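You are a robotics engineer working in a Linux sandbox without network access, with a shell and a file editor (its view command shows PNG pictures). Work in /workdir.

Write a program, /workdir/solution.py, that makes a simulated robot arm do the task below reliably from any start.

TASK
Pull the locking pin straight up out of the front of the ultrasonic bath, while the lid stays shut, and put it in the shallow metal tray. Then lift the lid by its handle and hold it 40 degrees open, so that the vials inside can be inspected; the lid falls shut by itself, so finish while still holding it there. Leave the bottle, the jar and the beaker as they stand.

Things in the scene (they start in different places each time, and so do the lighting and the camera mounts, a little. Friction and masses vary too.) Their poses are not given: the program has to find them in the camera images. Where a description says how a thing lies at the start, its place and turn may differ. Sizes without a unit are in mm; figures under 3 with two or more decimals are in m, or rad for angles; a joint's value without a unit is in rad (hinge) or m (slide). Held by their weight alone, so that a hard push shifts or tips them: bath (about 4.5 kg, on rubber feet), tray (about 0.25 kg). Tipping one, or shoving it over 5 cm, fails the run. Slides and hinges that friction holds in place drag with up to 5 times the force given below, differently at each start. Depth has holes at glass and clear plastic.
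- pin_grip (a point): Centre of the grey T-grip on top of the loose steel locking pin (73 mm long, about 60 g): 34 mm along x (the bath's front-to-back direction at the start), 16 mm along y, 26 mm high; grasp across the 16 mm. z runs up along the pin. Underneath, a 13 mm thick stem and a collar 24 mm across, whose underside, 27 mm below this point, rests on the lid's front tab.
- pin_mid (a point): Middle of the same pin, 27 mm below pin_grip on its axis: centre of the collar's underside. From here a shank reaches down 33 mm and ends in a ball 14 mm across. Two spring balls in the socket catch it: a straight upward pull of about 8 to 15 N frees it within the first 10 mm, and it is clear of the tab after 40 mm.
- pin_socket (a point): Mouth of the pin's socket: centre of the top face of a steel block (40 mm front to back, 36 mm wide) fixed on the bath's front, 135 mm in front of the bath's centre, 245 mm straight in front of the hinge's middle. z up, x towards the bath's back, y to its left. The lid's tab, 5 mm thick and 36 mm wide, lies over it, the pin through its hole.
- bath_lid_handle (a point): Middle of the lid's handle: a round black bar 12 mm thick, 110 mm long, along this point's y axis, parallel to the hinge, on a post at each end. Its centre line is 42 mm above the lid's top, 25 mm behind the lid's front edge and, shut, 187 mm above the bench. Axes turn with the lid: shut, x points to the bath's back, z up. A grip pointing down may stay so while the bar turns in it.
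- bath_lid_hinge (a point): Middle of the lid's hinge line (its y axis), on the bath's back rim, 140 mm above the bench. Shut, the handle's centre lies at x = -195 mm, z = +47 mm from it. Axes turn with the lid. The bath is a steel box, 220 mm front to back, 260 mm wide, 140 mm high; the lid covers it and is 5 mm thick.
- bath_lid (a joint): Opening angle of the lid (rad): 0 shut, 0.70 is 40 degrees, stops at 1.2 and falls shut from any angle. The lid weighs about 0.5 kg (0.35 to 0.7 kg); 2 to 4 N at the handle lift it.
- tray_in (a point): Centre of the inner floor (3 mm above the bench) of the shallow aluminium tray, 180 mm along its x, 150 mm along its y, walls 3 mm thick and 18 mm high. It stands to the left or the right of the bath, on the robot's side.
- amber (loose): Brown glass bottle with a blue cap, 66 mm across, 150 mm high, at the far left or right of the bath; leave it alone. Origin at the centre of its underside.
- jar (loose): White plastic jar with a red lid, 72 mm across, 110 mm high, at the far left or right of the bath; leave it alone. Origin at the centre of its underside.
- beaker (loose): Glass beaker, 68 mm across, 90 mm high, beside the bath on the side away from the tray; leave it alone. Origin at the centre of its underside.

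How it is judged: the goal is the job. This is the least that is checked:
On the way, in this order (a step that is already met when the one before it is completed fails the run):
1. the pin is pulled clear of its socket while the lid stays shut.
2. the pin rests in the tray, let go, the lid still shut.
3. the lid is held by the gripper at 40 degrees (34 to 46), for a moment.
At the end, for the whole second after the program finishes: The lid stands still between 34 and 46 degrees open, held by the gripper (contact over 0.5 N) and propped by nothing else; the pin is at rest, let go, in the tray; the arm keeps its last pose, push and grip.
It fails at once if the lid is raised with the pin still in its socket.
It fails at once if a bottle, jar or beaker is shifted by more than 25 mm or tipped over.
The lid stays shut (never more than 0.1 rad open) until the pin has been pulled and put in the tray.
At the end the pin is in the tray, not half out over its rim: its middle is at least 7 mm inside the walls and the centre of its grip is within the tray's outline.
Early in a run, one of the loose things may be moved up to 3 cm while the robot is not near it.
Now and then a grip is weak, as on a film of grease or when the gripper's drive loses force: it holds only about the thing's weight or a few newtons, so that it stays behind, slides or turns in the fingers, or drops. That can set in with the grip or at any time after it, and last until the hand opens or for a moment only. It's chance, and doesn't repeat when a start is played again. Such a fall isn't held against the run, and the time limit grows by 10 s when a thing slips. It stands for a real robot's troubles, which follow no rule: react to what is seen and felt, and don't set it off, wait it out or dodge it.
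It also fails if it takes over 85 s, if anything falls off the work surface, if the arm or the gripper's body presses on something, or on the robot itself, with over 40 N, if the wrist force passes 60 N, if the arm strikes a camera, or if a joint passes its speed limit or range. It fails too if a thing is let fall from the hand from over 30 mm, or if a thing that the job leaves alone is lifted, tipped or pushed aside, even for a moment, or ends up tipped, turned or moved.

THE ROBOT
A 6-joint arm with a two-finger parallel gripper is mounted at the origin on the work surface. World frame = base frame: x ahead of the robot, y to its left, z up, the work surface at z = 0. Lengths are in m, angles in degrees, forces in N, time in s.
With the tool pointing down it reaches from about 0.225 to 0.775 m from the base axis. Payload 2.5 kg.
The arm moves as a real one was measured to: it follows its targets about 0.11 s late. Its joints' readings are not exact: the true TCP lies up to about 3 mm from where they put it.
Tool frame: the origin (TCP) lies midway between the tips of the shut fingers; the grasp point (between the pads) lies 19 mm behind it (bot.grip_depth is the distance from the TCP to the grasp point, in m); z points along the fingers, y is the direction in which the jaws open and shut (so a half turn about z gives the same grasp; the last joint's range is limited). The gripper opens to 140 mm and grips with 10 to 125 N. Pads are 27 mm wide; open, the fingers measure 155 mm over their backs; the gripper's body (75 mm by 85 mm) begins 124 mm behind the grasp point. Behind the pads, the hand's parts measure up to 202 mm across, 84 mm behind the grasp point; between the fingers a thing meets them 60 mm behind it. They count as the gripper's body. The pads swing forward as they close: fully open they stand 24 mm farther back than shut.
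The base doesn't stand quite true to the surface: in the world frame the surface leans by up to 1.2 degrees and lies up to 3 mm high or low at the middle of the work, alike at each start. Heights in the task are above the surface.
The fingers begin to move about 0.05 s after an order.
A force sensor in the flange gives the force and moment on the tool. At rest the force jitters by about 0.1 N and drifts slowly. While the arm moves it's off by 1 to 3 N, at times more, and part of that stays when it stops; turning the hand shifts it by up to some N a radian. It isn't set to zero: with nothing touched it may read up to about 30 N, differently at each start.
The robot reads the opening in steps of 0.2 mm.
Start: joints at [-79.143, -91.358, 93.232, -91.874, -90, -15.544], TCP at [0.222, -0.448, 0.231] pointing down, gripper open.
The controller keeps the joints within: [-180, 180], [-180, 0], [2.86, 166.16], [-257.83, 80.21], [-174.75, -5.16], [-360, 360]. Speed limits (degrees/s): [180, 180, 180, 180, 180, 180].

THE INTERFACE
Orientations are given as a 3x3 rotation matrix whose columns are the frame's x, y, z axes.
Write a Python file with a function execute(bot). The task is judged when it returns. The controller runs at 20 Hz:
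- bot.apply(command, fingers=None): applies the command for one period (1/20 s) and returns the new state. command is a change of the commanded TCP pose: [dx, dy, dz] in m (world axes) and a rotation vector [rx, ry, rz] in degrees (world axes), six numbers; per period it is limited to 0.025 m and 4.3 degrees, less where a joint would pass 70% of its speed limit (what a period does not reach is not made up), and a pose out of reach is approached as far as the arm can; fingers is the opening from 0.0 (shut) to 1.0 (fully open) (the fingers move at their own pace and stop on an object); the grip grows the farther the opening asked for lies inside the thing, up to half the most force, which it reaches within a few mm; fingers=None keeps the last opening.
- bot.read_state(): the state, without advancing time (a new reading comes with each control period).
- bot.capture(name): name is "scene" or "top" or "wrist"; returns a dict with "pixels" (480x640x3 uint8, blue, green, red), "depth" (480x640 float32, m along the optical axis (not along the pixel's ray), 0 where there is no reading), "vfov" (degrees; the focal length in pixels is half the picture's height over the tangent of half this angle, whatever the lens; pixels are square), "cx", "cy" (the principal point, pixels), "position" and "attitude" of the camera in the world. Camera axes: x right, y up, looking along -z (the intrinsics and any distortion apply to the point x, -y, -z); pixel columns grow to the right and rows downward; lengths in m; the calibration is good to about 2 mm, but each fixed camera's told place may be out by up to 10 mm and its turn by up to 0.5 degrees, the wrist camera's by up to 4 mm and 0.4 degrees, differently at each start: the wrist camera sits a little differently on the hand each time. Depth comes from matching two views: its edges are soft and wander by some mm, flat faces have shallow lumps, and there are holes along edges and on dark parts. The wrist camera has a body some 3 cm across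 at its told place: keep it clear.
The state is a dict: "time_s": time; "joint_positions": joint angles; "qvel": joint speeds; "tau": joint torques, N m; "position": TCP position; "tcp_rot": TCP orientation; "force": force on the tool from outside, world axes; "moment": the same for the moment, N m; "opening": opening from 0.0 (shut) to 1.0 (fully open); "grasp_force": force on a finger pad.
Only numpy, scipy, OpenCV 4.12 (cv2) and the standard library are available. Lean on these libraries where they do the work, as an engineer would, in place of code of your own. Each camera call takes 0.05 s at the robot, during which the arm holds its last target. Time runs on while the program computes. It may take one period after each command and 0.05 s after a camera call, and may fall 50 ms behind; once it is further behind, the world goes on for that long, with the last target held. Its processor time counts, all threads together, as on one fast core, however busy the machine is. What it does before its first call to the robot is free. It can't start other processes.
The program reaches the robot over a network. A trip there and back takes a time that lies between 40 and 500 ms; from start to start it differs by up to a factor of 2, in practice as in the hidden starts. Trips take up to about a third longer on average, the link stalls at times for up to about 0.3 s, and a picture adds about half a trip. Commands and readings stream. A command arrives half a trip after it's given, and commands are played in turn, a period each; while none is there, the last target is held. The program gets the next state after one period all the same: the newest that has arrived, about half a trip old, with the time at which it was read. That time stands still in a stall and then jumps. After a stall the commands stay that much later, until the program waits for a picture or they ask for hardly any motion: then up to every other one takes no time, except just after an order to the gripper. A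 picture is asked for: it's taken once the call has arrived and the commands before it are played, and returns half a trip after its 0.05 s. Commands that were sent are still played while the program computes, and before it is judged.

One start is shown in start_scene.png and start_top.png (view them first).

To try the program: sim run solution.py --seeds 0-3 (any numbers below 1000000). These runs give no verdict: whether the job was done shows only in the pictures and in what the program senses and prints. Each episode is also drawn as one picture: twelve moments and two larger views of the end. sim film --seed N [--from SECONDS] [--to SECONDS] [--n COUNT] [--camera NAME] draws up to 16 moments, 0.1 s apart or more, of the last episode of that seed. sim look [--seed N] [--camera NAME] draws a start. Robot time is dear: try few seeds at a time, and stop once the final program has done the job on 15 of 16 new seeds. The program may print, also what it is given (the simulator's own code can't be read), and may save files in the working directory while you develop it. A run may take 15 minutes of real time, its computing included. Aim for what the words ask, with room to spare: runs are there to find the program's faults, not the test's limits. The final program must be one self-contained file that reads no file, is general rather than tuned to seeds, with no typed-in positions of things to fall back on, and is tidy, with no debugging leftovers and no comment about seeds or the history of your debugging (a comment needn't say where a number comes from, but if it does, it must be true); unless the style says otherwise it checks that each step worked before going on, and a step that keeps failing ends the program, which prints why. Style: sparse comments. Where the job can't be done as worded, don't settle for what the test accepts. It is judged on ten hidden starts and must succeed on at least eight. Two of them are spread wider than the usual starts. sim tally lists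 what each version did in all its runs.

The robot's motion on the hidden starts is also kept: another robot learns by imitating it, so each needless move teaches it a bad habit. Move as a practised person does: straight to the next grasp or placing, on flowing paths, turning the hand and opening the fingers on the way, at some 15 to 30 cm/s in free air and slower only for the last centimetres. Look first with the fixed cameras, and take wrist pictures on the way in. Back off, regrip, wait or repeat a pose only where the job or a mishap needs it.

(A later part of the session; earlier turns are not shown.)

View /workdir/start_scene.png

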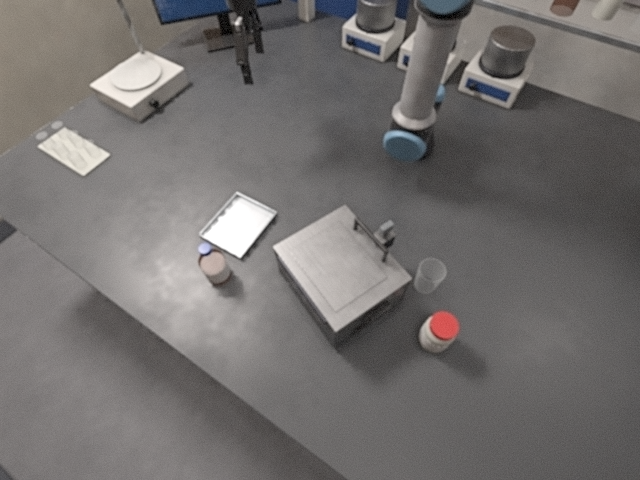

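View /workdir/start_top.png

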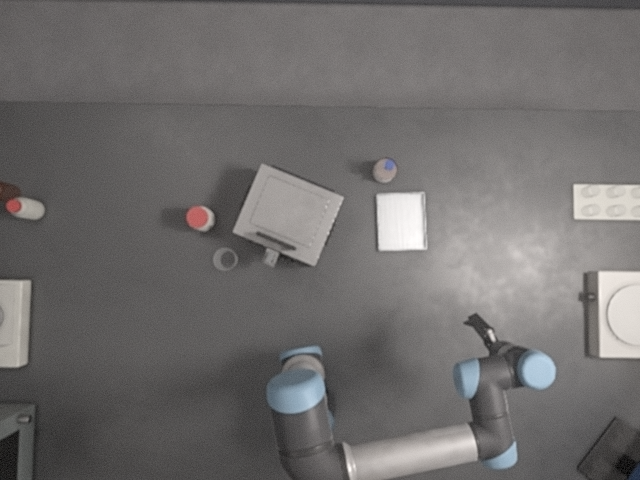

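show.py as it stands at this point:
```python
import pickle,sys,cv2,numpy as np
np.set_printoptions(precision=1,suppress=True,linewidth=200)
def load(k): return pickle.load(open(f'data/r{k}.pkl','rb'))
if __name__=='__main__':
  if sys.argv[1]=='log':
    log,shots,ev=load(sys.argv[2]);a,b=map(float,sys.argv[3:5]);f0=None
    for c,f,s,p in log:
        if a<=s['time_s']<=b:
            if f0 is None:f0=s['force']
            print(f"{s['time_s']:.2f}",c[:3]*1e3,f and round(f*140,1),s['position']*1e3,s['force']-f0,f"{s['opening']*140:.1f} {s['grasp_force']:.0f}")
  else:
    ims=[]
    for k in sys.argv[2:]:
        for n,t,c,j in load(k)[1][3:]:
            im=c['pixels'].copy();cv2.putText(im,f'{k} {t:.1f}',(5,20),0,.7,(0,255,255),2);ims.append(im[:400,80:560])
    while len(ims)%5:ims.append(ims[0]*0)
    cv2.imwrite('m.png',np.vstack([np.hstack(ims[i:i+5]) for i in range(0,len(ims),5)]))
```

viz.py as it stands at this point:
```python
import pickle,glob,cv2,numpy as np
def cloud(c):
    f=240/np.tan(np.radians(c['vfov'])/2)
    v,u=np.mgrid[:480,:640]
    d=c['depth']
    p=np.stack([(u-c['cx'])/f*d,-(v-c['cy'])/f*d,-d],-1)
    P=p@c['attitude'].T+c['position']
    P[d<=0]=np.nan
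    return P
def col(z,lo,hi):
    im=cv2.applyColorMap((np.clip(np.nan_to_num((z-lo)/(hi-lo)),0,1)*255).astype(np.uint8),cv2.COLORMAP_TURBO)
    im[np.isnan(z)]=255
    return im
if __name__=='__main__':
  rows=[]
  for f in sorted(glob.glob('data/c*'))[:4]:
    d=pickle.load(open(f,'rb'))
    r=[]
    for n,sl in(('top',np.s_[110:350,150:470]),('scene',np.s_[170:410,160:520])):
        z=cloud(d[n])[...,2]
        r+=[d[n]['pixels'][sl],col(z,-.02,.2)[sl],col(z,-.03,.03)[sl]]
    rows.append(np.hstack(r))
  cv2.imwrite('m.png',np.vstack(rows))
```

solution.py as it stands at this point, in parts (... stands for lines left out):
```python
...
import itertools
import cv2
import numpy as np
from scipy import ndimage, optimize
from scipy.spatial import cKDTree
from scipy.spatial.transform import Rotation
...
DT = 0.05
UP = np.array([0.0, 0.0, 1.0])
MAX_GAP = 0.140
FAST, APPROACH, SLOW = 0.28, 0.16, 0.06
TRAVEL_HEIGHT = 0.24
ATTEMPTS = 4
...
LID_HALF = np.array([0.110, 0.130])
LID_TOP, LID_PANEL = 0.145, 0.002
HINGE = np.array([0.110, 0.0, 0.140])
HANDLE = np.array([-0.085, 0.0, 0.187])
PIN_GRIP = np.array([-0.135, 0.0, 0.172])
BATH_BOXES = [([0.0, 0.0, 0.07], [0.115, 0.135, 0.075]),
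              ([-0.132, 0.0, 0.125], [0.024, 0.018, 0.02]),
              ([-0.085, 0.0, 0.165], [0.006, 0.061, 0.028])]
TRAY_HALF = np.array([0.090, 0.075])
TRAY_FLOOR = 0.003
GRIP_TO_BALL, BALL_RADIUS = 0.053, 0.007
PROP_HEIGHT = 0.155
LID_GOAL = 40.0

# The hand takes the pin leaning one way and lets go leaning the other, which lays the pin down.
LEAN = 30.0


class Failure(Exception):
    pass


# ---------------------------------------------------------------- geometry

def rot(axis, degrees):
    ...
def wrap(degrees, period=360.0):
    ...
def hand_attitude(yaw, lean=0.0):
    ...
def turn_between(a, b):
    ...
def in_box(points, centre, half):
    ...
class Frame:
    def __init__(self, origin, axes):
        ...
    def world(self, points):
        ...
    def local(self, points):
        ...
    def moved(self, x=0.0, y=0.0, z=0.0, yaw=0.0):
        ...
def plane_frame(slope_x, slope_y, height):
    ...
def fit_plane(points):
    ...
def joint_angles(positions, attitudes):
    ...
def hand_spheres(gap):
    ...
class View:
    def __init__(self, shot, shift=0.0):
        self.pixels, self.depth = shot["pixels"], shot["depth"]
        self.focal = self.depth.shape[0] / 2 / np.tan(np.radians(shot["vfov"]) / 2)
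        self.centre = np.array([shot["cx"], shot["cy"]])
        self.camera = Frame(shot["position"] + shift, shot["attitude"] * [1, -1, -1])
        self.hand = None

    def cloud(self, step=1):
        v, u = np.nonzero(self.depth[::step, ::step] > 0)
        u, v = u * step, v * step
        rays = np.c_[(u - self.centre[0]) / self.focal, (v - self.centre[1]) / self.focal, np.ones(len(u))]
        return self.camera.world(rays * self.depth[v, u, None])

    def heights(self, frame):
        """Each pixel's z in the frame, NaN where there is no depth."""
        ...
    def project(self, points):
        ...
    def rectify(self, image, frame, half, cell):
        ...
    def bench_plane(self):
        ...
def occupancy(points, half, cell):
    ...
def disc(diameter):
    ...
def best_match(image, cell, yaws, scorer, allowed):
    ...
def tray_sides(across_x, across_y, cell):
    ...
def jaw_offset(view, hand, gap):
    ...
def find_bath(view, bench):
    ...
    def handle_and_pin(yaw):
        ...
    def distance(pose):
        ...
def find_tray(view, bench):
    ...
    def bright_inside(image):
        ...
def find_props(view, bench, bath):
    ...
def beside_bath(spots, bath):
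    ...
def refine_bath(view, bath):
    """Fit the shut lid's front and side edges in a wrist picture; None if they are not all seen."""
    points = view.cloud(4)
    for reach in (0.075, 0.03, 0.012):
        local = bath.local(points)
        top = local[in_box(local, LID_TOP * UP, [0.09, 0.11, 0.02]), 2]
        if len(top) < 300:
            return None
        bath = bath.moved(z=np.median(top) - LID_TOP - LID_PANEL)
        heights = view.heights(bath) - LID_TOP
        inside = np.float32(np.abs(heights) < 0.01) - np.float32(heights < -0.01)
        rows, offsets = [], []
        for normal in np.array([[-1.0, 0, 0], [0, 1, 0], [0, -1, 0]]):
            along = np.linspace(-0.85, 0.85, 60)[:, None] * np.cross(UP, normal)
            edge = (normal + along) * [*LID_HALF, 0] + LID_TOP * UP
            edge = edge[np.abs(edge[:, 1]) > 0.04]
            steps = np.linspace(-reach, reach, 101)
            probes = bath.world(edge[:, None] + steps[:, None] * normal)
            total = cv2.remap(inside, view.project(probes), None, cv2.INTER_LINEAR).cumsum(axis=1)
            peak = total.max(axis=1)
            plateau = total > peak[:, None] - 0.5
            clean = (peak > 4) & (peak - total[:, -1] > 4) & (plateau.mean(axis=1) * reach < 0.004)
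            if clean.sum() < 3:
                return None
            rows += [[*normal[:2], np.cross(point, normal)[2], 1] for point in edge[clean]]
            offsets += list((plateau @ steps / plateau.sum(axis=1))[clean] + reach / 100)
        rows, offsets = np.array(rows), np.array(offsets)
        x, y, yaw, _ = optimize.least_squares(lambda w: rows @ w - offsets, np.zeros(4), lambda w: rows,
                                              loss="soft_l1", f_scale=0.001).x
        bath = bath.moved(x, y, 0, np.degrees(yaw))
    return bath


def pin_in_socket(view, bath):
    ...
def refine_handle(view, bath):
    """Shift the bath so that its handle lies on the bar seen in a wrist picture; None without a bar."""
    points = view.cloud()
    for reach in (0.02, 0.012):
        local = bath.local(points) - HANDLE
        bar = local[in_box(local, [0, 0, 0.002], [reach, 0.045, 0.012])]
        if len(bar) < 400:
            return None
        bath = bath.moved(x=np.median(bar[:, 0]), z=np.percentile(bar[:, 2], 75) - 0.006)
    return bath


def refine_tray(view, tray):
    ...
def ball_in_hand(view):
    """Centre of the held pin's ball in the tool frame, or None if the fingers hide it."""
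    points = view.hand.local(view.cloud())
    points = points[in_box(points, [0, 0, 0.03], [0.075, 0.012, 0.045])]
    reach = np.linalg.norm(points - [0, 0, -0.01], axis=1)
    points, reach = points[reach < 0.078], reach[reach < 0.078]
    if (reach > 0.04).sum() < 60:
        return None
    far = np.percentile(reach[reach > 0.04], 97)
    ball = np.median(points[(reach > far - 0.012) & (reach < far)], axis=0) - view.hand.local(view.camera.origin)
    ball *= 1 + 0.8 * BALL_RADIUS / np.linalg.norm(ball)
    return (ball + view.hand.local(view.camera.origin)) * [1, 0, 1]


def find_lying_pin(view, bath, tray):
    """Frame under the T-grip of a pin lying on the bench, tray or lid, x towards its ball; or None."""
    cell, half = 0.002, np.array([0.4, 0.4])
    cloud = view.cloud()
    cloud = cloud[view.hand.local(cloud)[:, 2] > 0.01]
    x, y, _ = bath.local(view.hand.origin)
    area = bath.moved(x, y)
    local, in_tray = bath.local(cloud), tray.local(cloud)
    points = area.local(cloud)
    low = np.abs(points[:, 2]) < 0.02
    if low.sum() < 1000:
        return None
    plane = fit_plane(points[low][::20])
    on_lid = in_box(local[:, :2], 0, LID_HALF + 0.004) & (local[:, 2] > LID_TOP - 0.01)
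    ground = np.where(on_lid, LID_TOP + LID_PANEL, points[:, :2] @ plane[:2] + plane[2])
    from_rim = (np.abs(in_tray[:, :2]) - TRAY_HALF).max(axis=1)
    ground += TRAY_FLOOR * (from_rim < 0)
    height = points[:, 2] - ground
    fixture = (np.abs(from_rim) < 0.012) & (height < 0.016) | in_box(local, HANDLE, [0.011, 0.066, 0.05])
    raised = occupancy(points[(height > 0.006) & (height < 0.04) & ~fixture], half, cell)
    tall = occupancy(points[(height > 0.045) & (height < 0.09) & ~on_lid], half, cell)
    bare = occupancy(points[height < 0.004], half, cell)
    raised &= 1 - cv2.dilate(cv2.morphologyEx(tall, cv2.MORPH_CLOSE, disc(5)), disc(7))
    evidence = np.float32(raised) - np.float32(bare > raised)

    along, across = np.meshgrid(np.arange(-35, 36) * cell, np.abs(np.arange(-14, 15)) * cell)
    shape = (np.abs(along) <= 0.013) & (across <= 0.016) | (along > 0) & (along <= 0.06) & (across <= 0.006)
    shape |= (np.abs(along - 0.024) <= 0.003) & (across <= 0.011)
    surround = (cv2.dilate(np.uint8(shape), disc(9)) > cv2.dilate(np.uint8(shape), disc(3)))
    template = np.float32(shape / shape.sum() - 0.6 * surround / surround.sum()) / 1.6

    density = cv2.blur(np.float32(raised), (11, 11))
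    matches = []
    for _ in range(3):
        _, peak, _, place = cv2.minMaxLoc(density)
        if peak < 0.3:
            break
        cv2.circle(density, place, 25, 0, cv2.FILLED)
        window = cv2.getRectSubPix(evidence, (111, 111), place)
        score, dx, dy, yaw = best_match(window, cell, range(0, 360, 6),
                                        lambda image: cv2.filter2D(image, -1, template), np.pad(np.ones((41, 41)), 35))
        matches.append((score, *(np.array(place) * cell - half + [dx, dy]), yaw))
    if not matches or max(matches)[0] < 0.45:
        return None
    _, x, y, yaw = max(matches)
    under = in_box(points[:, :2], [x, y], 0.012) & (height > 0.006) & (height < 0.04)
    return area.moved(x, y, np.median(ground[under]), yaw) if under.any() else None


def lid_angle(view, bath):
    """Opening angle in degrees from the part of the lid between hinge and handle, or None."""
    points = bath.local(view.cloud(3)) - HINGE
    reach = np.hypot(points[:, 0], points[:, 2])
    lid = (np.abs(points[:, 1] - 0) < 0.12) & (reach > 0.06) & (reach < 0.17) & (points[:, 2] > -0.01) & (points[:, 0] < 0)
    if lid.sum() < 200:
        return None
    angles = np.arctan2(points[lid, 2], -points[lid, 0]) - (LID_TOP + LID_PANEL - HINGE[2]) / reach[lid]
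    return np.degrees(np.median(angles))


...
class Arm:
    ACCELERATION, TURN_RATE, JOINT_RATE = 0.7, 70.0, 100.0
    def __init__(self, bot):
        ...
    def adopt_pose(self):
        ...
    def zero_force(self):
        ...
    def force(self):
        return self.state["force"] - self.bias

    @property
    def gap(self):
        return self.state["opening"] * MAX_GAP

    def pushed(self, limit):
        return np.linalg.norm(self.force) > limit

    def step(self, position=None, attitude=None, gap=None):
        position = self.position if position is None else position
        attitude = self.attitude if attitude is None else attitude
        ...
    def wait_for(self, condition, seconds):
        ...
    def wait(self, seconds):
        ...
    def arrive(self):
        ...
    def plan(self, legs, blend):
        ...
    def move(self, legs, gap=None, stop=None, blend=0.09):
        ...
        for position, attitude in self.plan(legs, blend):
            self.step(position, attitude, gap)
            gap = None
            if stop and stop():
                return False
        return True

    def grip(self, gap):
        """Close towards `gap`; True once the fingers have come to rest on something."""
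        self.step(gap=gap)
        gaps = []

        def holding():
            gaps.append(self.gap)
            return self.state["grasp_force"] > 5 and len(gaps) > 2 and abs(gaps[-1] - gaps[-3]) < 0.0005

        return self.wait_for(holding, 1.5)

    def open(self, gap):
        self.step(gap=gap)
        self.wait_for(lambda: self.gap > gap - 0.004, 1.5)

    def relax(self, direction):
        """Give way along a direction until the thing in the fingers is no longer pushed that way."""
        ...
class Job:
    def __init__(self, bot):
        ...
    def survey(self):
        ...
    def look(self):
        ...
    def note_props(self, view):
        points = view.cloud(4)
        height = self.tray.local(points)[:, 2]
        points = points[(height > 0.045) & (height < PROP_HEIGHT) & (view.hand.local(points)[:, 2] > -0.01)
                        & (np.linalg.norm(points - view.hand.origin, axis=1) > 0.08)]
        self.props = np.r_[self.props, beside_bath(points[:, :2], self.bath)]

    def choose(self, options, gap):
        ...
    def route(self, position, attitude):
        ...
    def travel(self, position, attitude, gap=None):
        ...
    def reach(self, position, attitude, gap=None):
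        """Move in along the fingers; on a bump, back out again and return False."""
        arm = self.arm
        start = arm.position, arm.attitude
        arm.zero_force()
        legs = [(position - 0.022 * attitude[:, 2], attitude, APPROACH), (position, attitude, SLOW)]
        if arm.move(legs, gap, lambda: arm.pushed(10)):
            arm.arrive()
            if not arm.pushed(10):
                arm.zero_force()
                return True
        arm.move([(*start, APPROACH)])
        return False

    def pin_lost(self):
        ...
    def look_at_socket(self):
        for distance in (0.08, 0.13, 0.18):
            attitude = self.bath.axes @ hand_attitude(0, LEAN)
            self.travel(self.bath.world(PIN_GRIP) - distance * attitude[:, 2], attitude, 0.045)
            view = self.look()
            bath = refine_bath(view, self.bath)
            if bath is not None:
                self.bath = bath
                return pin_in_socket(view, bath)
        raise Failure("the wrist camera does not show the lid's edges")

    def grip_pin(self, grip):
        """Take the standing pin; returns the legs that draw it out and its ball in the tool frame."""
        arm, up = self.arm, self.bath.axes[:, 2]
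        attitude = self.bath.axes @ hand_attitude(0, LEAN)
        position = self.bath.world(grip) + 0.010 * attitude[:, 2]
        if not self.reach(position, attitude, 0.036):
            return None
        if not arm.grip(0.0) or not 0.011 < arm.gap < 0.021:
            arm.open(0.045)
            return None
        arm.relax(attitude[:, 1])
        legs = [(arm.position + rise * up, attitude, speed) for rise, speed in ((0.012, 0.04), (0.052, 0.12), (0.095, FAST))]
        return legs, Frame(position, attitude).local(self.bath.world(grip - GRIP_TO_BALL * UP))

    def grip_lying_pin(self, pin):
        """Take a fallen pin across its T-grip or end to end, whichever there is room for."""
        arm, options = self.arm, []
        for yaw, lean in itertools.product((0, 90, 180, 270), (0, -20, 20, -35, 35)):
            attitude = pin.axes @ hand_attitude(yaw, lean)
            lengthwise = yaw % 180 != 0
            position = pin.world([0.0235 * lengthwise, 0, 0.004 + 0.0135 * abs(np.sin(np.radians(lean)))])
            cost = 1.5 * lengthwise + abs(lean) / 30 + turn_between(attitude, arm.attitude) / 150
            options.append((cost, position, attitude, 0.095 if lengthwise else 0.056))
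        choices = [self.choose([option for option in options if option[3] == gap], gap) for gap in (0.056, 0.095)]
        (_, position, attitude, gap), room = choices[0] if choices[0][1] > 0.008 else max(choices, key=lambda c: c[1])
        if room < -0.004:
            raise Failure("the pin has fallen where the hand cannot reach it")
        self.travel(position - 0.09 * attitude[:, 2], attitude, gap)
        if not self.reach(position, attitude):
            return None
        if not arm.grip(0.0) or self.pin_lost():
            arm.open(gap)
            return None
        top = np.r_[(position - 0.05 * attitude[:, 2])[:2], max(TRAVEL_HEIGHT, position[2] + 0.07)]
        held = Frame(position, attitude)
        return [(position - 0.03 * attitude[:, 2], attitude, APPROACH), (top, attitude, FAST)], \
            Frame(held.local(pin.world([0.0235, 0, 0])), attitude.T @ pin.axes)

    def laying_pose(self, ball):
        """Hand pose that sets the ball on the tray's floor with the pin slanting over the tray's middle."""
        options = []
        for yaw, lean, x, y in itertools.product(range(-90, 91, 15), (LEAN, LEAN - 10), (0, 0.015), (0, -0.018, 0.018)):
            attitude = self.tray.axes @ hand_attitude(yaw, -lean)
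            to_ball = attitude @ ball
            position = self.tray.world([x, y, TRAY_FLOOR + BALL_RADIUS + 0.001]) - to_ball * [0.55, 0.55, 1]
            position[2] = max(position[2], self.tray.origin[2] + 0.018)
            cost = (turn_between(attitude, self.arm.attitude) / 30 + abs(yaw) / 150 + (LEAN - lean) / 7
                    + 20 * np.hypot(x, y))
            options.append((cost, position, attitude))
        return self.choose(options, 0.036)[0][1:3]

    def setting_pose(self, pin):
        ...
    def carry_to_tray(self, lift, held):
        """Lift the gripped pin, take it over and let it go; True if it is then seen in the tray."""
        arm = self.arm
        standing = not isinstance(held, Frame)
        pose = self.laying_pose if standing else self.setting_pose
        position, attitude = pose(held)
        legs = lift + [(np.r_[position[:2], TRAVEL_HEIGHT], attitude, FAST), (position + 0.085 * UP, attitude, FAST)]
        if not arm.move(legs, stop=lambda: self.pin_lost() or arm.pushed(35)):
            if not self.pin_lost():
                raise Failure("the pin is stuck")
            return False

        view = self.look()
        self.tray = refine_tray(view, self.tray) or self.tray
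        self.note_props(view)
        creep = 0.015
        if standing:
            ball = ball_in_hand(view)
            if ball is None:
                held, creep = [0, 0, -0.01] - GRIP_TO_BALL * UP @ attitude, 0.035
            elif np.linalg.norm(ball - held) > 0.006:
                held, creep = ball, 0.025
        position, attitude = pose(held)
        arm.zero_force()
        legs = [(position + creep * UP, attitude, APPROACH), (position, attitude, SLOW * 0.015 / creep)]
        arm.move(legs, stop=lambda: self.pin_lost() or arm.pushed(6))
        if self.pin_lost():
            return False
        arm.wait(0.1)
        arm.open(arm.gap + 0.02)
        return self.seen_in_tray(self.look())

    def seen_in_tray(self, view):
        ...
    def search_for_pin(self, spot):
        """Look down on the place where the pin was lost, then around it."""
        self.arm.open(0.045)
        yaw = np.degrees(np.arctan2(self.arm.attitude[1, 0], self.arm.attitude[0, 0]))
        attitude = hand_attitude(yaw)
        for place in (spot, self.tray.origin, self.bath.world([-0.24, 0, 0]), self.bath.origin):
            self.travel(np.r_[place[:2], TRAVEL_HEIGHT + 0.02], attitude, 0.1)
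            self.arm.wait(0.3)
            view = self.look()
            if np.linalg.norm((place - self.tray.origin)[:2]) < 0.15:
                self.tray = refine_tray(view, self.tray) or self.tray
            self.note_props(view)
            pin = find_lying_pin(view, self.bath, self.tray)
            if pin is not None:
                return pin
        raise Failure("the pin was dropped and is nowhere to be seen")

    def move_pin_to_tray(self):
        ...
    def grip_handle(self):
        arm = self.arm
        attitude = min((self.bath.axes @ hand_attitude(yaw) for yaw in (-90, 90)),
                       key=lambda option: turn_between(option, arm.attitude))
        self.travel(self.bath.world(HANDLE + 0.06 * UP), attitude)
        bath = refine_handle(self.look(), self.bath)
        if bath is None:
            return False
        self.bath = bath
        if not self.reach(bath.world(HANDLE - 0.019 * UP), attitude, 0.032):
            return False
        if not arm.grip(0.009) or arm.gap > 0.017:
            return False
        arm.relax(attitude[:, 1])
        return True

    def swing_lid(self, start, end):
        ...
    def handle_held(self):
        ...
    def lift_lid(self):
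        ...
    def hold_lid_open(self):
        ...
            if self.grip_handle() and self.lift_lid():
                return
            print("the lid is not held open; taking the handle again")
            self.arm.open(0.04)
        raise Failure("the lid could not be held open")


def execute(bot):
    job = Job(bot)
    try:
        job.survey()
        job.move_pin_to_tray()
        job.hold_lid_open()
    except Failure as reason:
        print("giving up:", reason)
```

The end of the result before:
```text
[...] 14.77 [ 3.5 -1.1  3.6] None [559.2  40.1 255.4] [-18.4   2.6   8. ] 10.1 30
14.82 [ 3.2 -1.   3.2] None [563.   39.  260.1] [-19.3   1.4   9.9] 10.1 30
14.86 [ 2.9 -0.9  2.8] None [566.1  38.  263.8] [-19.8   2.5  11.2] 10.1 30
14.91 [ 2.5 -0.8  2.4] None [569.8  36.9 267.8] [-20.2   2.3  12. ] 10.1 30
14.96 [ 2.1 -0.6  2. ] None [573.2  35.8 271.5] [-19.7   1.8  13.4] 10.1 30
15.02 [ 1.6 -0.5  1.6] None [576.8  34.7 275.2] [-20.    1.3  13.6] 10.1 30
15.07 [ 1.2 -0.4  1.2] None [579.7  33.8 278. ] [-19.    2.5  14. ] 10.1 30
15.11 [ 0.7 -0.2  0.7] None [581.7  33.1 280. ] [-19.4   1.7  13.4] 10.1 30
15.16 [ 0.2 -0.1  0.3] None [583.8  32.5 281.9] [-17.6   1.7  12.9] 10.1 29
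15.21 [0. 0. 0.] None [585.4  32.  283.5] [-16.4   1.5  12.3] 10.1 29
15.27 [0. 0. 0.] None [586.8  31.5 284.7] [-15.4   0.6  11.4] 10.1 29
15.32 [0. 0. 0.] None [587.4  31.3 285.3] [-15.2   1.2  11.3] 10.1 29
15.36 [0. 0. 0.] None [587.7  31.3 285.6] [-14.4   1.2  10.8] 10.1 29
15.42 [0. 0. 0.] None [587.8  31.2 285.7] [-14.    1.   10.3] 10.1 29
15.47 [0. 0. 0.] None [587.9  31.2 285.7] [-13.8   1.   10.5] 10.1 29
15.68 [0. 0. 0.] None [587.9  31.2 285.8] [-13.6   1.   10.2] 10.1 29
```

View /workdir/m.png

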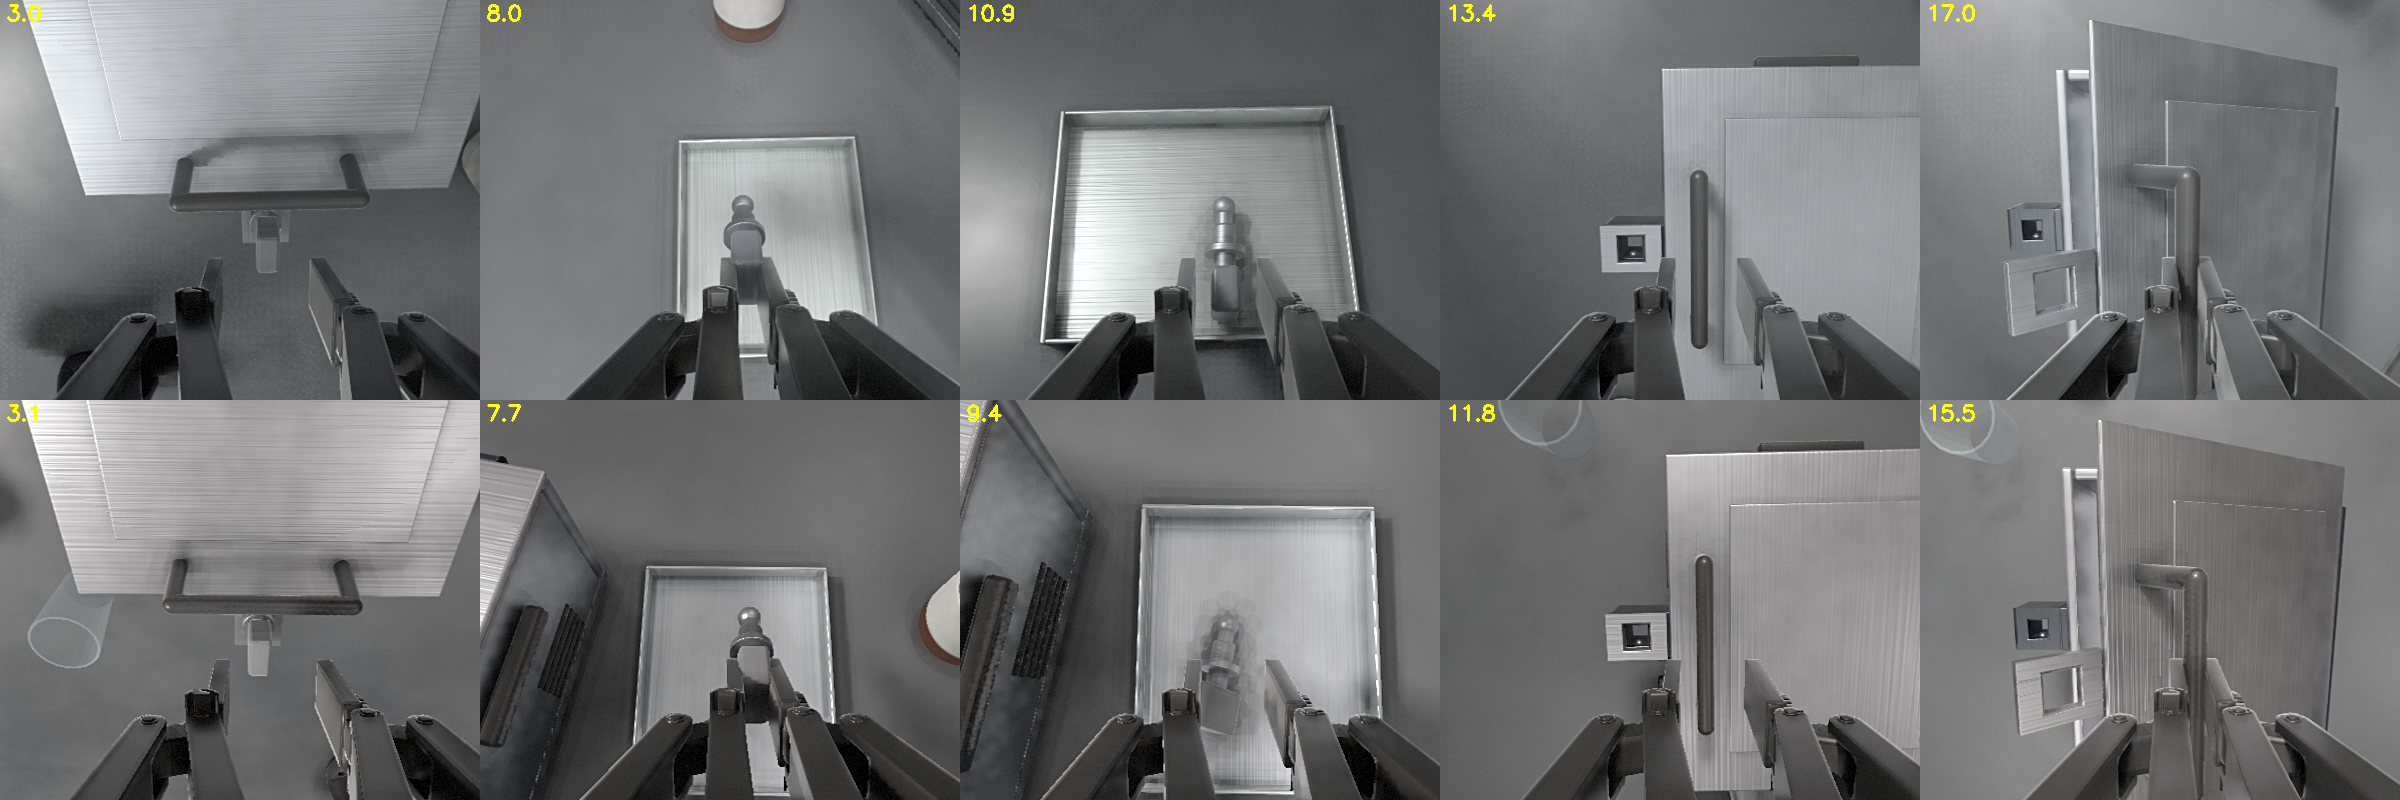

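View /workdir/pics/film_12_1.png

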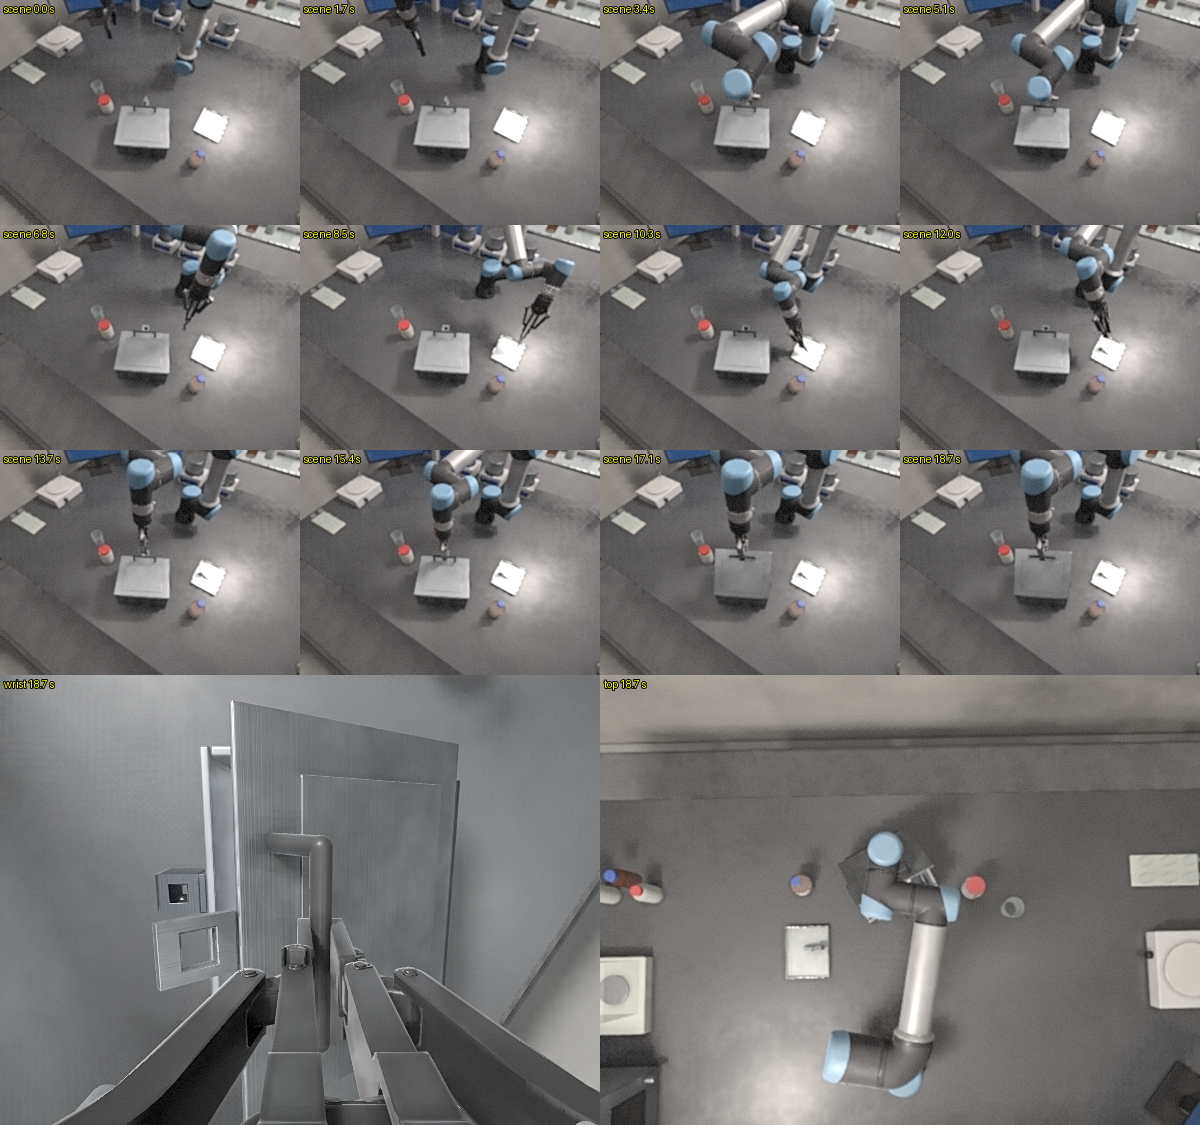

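```bash
cd /workdir; cat > t7.py <<'E'
from solution import *
from show import load
from viz import col
import sys
def views(k):
    log,shots,ev=load(k)
    for n,t,c,j in shots[3:]:
        job=Job.__new__(Job)
        for a,v in j.items(): setattr(job,a,Frame(*v) if isinstance(v,tuple) and len(v)==2 else v)
        job.bot=type('B',(),{'capture':lambda s,n:c})()
        yield t,job,job.look()
if __name__=='__main__':
  ims=[]
  for k in sys.argv[1:]:
    t,j,v=list(views(k))[1];z=v.heights(v.hand)
    P=v.hand.local(v.cloud());P=P[in_box(P,[0,0,.03],[.075,.005,.06])]
    side=np.full((600,600,3),255,np.uint8)
    for p in P: cv2.circle(side,(int(200+p[0]*5000),int(150+p[2]*5000)),1,(0,0,0))
    cv2.circle(side,(int(200+.0265*5000),int(150+.036*5000)),35,(0,0,255))
    b=ball_in_hand(v);print(b*1e3);cv2.circle(side,(int(200+b[0]*5000),int(150+b[2]*5000)),35,(0,200,0))
    ims.append(np.hstack([cv2.resize(x[170:320,270:420],None,fx=4,fy=4,interpolation=0) for x in(v.pixels,col(z,-.02,.1))]+[side]))
  cv2.imwrite('m.png',np.vstack(ims))
E
python3 t7.py 39509 40976
```

View /workdir/m.png

```text
[33.4 -0.  51.1]
[24.1 -0.  55. ]
```

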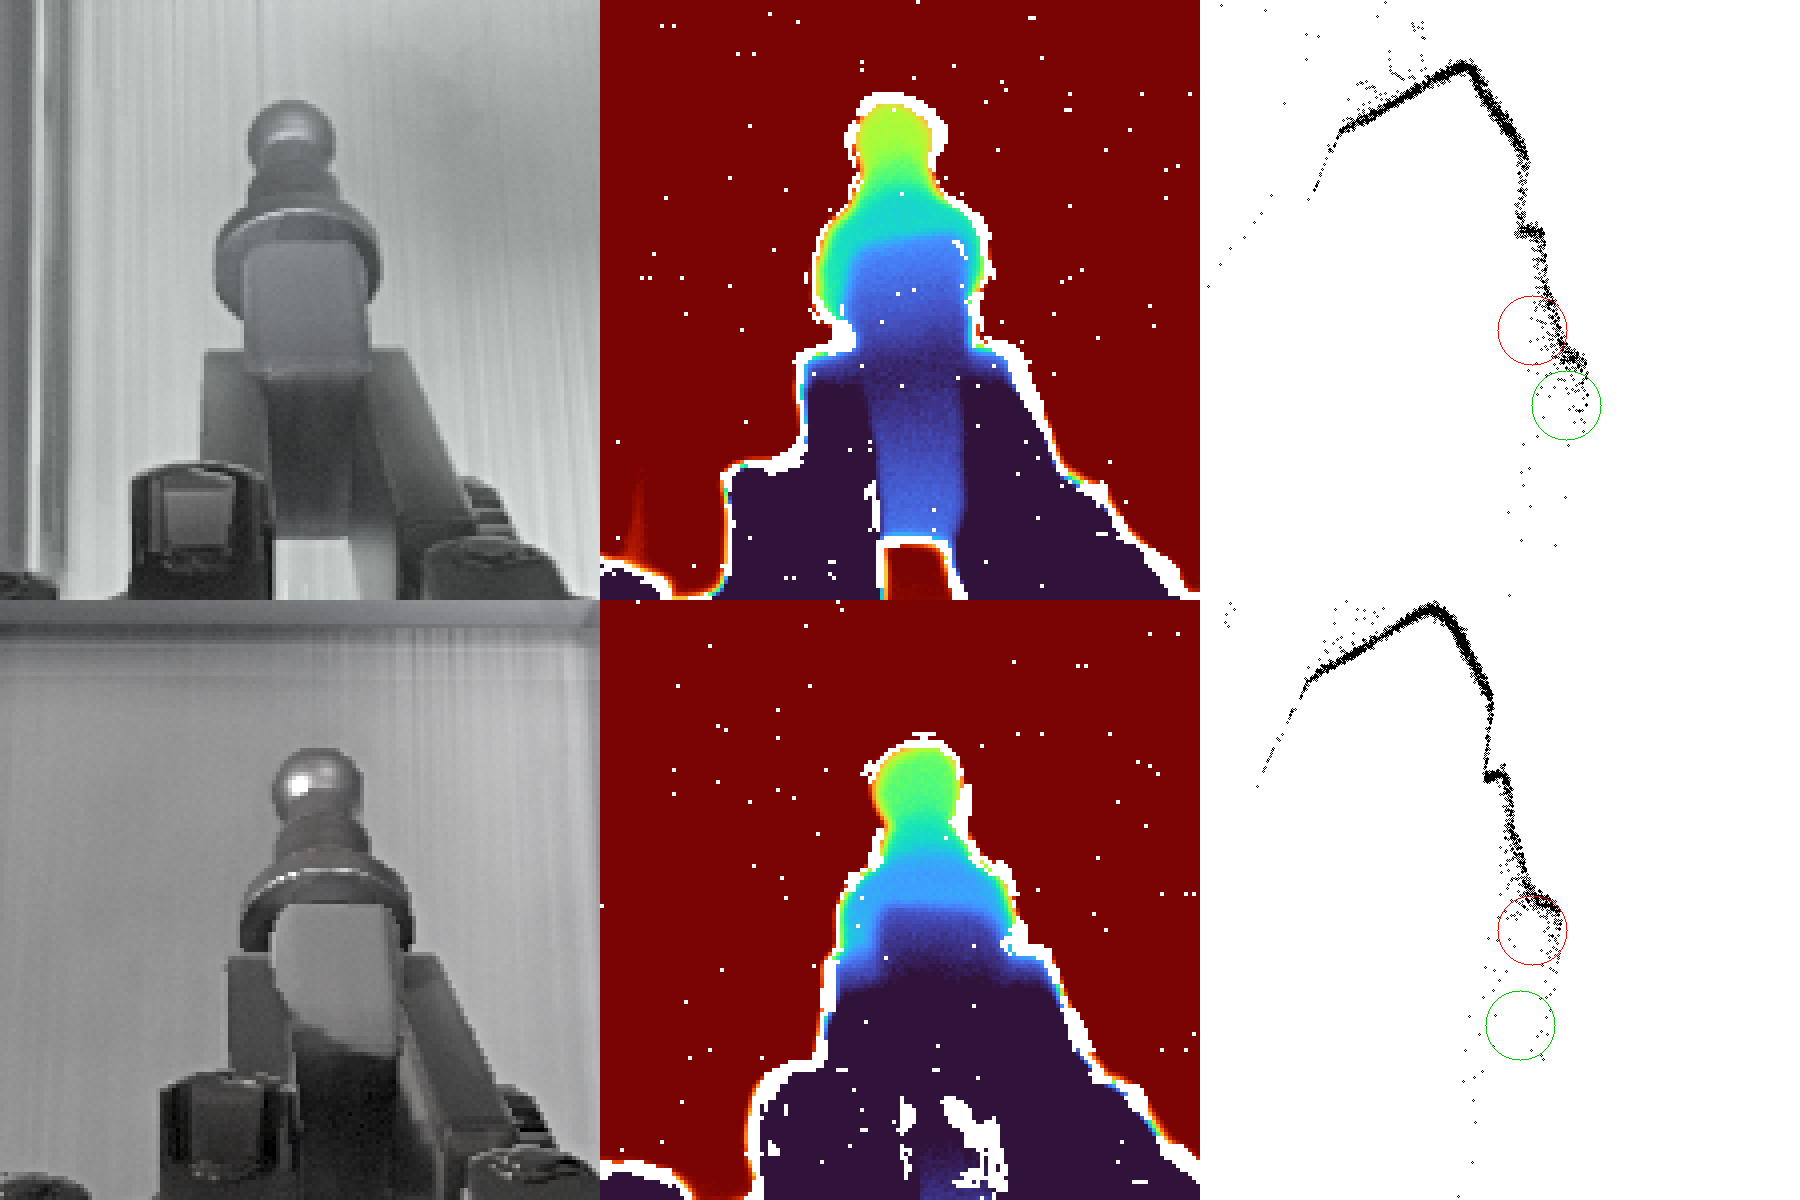

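```bash
cd /workdir; python3 - <<'E'
s=open('solution.py').read()
def rep(a,b):
    global s
    assert s.count(a)==1,a
    s=s.replace(a,b)
def between(a,b,new):
    global s
    i=s.index(a);j=s.index(b,i);s=s[:i]+new+s[j:]
rep('''    def cloud(self, step=1):
        v, u = np.nonzero(self.depth[::step, ::step] > 0)
''','''    def cloud(self, step=1, without_edges=False):
        valid = self.depth > 0
        if without_edges:
            valid &= cv2.morphologyEx(cv2.medianBlur(self.depth, 3), cv2.MORPH_GRADIENT, np.ones((5, 5))) < 0.015
        v, u = np.nonzero(valid[::step, ::step])
''')
between("    points = view.hand.local(view.cloud())\n    points = points[in_box(points, [0, 0, 0.03]","def find_lying_pin",
'''    points = view.hand.local(view.cloud(without_edges=True))
    points = points[in_box(points, [0, 0, 0.025], [0.08, 0.012, 0.05])]
    reach = np.linalg.norm(points - [0, 0, -PIN_DEPTH], axis=1)
    if (reach > 0.04).sum() < 40:
        return None
    surface = np.median(points[reach > np.sort(reach)[-10] - 0.006], axis=0)
    sight = surface - view.hand.local(view.camera.origin)
    return (surface + 0.8 * BALL_RADIUS * sight / np.linalg.norm(sight)) * [1, 0, 1]


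''')
rep("LEAN = 30.0\n","LEAN = 30.0\nPIN_DEPTH, BAR_DEPTH = 0.010, 0.019\nBAR_RADIUS, BAR_GAP = 0.006, 0.0095\n")
rep("+ 0.010 * attitude[:, 2]","+ PIN_DEPTH * attitude[:, 2]")
rep("[0, 0, -0.01] - GRIP_TO_BALL","[0, 0, -PIN_DEPTH] - GRIP_TO_BALL")
rep("HANDLE - 0.019 * UP","HANDLE - BAR_DEPTH * UP")
rep("75) - 0.006)","75) - BAR_RADIUS)")
between("        points = view.cloud(4)\n        height = self.tray","        self.props = np.r_",
'''        points = view.cloud(4, without_edges=True)
        height, in_hand = self.tray.local(points)[:, 2], view.hand.local(points)
        points = points[(height > 0.045) & (height < PROP_HEIGHT) & ~in_box(in_hand, [0, 0, -0.08], [0.08, 0.11, 0.16])]
''')
between("    def grip(self, gap):","    def open(self",'''    def close(self, gap):
        """Close towards `gap` and wait until the fingers have come to rest."""
        before, readings = self.gap, {}

        def resting():
            readings[self.state["time_s"]] = self.gap
            latest = list(readings.values())[-3:]
            return len(latest) == 3 and max(latest) < before - 0.004 and np.ptp(latest) < 0.0005

        self.step(gap=gap)
        self.wait_for(resting, 2.0)

    def grip(self, gap, widths):
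        """Grip a thing of a width within `widths`, once more if the grip is weak; on failure, open again."""
        before = self.gap
        for _ in range(2):
            self.close(gap)
            fits = widths[0] < self.gap < widths[1]
            if fits and self.firm:
                return True
            self.open(before)
            if not fits:
                break
        return False

''')
rep('''    def pushed(self, limit):''','''    @property
    def firm(self):
        return self.state["grasp_force"] > 8

    def pushed(self, limit):''')
rep('''        if not self.reach(position, attitude, 0.036):
            return None
        if not arm.grip(0.0) or not 0.011 < arm.gap < 0.021:
            arm.open(0.045)
            return None
''','''        if not (self.reach(position, attitude, 0.036) and arm.grip(0.0, (0.010, 0.021))):
            return None
''')
rep('''        if not self.reach(position, attitude):
            return None
        if not arm.grip(0.0) or self.pin_lost():
            arm.open(gap)
            return None
''','''        if not (self.reach(position, attitude) and arm.grip(0.0, (0.008, gap - 0.004))):
            return None
''')
between("        if not arm.move(legs, stop=lambda: self.pin_lost() or arm.pushed(35)):","        view = self.look()\n        self.tray = refine",
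'''        start = arm.position

        def stays_behind():
            return not arm.firm and np.linalg.norm(arm.state["position"] - start) < 0.008

        if not arm.move(legs, stop=lambda: self.pin_lost() or stays_behind() or arm.pushed(40)):
            arm.open(max(RELEASE_GAP, arm.gap + 0.02))
            return False

''')
rep("arm.open(arm.gap + 0.02)\n        return self.seen","arm.open(max(RELEASE_GAP, arm.gap + 0.02))\n        return self.seen")
rep("PIN_DEPTH, BAR_DEPTH","RELEASE_GAP = 0.046\nPIN_DEPTH, BAR_DEPTH")
rep("self.choose(options, 0.036)","self.choose(options, RELEASE_GAP)")
rep("        self.arm.open(0.045)\n        yaw","        yaw")
rep('''            elif np.linalg.norm(ball - held) > 0.006:''','''            elif np.linalg.norm(ball - held) > 0.005:''')
between("        if not self.reach(bath.world(HANDLE - BAR","def execute",'''        if not (self.reach(bath.world(HANDLE - BAR_DEPTH * UP), attitude, 0.032) and arm.grip(BAR_GAP, (BAR_GAP, 0.017))):
            return False
        arm.relax(attitude[:, 1])
        return True

    def handle_held(self):
        return self.arm.state["grasp_force"] > 0.5 or self.arm.gap > BAR_GAP + 0.001

    def swing_lid(self, start, end):
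        """Carry the handle round the hinge, giving way along the radius; False if it slips out."""
        arm = self.arm
        count = round((0.6 + abs(end - start) / 40) / DT)
        angles = start + (end - start) * (1 - np.cos(np.linspace(0, np.pi, count + 1))) / 2
        spokes = np.array([self.bath.axes @ rot("y", angle) @ (HANDLE - HINGE) for angle in angles])
        # The bar rolls along the pad that carries it.
        moves = np.diff(spokes, axis=0) + np.outer(BAR_RADIUS * np.radians(np.diff(angles)), UP)
        for spoke, move in zip(spokes, moves):
            outward = spoke / np.linalg.norm(spoke)
            push = arm.force @ outward
            arm.step(arm.position + move + outward * np.clip((push - np.clip(push, -4, 4)) * 1.5e-5, -3e-4, 3e-4))
            if arm.pushed(40):
                raise Failure("the lid does not give")
            if not self.handle_held():
                return False
        return True

    def lift_lid(self):
        """Open the lid and check its angle with the wrist camera; False if the handle is lost."""
        angle = 0.0
        for _ in range(3):
            if not self.swing_lid(angle, LID_GOAL):
                return False
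            self.arm.wait(0.3)
            angle = lid_angle(self.look(), self.bath)
            self.arm.step()
            if angle is None:
                raise Failure("the wrist camera does not show the lid")
            if angle < 10 or not self.handle_held():
                return False
            if abs(angle - LID_GOAL) < 3:
                print(f"lid held at {angle:.1f} degrees")
                return True
        raise Failure(f"the lid stays at {angle:.1f} degrees")

    def hold_lid_open(self):
        for _ in range(ATTEMPTS):
            if self.grip_handle() and self.lift_lid():
                return
            print("the lid is not held open; taking the handle again")
            self.arm.open(RELEASE_GAP)
        raise Failure("the lid could not be held open")


''')
rep("(np.abs(points[:, 1] - 0) < 0.12)","(np.abs(points[:, 1]) < 0.12)")
rep("self.gap > gap - 0.004, 1.5","self.gap > gap - 0.002, 1.5")
open('solution.py','w').write(s)
E
python3 t7.py 39509 40976;  cat solution.py wrap.py > dev.py; sim run dev.py --seeds 1-4
```

```text
[33.3  0.  46.8]
[27.7 -0.  36. ]
seed 1: ran (17.78 s, 0.08 s of it while the program computed)
  peaks (forces smoothed over 0.04 s; joint_speed as a share of its limit): {'wrist_N': 9.73, 'joint_speed': 0.37}
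  printed:
     3.04 refine_bath (array([0.634, 0.042, 0.003]), np.float64(27.7)) cpu 0.03
     3.04 pin_in_socket [-0.135  0.     0.172] cpu 0.00
     4.92 grip_pin True gap 13.1 gf 62 F [0.7 1.1 3.7]
     4.92 choose (array([0.327, 0.36 , 0.033]), np.float64(0.138)) gap 13.1 gf 62 F [0.7 1.1 3.7]
     8.05 refine_tray (array([0.384, 0.334, 0.002]), np.float64(-0.0)) cpu 0.01
     8.05 ball_in_hand [0.027 0.    0.036] cpu 0.04
     8.05 choose (array([0.361, 0.334, 0.031]), np.float64(0.125)) gap 13.1 gf 62 F [-4.7 -2.3  5.5]
     9.69 seen_in_tray True gap 45.3 gf 0 F [ 1.5 -0.6  2.2]
    12.45 refine_handle (array([0.634, 0.042, 0.003]), np.float64(27.7)) cpu 0.04
    14.21 grip_handle True gap 10.5 gf 24 F [0.  1.1 1.5]
    15.81 swing_lid True gap 10.3 gf 23 F [-3.1 -0.2 -2.7]
    16.11 lid_angle 40.06479133752022 cpu 0.00
    lid held at 40.1 degrees
    saved 39509
seed 2: ran (16.97 s, 0.07 s of it while the program computed)
  peaks (forces smoothed over 0.04 s; joint_speed as a share of its limit): {'wrist_N': 10.21, 'joint_speed': 0.37}
  printed:
     3.13 refine_bath (array([0.601, 0.03 , 0.003]), np.float64(-16.6)) cpu 0.02
     3.13 pin_in_socket [-0.135  0.     0.172] cpu 0.00
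     4.91 grip_pin True gap 13.1 gf 62 F [1.  0.4 3.9]
     4.91 choose (array([ 0.543, -0.232,  0.029]), np.float64(0.069)) gap 13.1 gf 62 F [1.  0.4 3.9]
     7.66 refine_tray (array([ 0.572, -0.226, -0.001]), np.float64(-5.0)) cpu 0.01
     7.66 ball_in_hand [ 0.028 -0.     0.036] cpu 0.02
     7.66 choose (array([ 0.549, -0.224,  0.027]), np.float64(0.06)) gap 13.1 gf 62 F [-0.3  0.3 -0.6]
     9.19 seen_in_tray True gap 45.8 gf 0 F [-0.7  0.4  2.1]
    11.71 refine_handle (array([0.601, 0.03 , 0.002]), np.float64(-16.6)) cpu 0.04
    13.47 grip_handle True gap 10.5 gf 25 F [ 3.  -0.9 -0.3]
    15.07 swing_lid True gap 10.3 gf 23 F [-6.5  0.4  0.4]
    15.36 lid_angle 40.11573672022327 cpu 0.00
    lid held at 40.1 degrees
    saved 40976
seed 3: ran (17.22 s, 0.07 s of it while the program computed)
  peaks (forces smoothed over 0.04 s; joint_speed as a share of its limit): {'wrist_N': 10.22, 'joint_speed': 0.27}
  printed:
     2.62 refine_bath (array([ 0.558, -0.031,  0.001]), np.float64(-13.4)) cpu 0.02
     2.62 pin_in_socket [-0.135  0.     0.173] cpu 0.00
     4.25 grip_pin True gap 13.1 gf 62 F [0.7 0.5 4.3]
     4.25 choose (array([ 0.467, -0.405,  0.027]), np.float64(0.182)) gap 13.1 gf 62 F [0.7 0.5 4.3]
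     7.32 refine_tray (array([ 0.512, -0.401, -0.002]), np.float64(-0.0)) cpu 0.00
     7.32 ball_in_hand [ 0.026 -0.     0.036] cpu 0.04
     7.32 choose (array([ 0.489, -0.401,  0.026]), np.float64(0.179)) gap 13.1 gf 62 F [-0.9 -0.1 -2.4]
     8.92 seen_in_tray True gap 46.0 gf 0 F [0.3 0.5 1.8]
    11.66 refine_handle (array([ 0.555, -0.03 ,  0.002]), np.float64(-13.4)) cpu 0.04
    13.72 grip_handle True gap 10.5 gf 24 F [4.  0.3 0.3]
    15.32 swing_lid True gap 10.3 gf 23 F [-1.4 -3.  -5. ]
    15.62 lid_angle 39.6617108244094 cpu 0.00
    lid held at 39.7 degrees
    saved 42339
seed 4: ran (17.56 s, 0.07 s of it while the program computed)
  peaks (forces smoothed over 0.04 s; joint_speed as a share of its limit): {'wrist_N': 10.59, 'joint_speed': 0.55}
  printed:
     3.25 refine_bath (array([ 0.629,  0.108, -0.002]), np.float64(-4.4)) cpu 0.02
     3.25 pin_in_socket [-0.135  0.     0.172] cpu 0.00
     5.18 grip_pin True gap 13.4 gf 62 F [0.5 0.5 2.7]
     5.18 choose (array([0.437, 0.41 , 0.028]), np.float64(0.15)) gap 13.4 gf 62 F [0.5 0.5 2.7]
     7.88 refine_tray (array([0.482, 0.394, 0.001]), np.float64(-0.0)) cpu 0.01
     7.88 ball_in_hand [ 0.027 -0.     0.036] cpu 0.04
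     7.88 choose (array([0.459, 0.394, 0.03 ]), np.float64(0.123)) gap 13.4 gf 62 F [-0.8  0.4 -0.9]
     9.41 seen_in_tray True gap 45.3 gf 0 F [-2.3  0.2  2. ]
    12.05 refine_handle (array([ 0.627,  0.108, -0.001]), np.float64(-4.4)) cpu 0.04
    14.05 grip_handle True gap 10.5 gf 26 F [ 3.8  0.8 -0.6]
    15.65 swing_lid True gap 10.5 gf 24 F [-5.5 -4.9  1.7]
    15.95 lid_angle 40.10548573765899 cpu 0.00
    lid held at 40.1 degrees
    saved 39846
seed 1 drawn, picture: /workdir/pics/film_16_1.png
seed 2 drawn, picture: /workdir/pics/film_16_2.png
seed 3 drawn, picture: /workdir/pics/film_16_3.png
seed 4 drawn, picture: /workdir/pics/film_16_4.png
4 run
```

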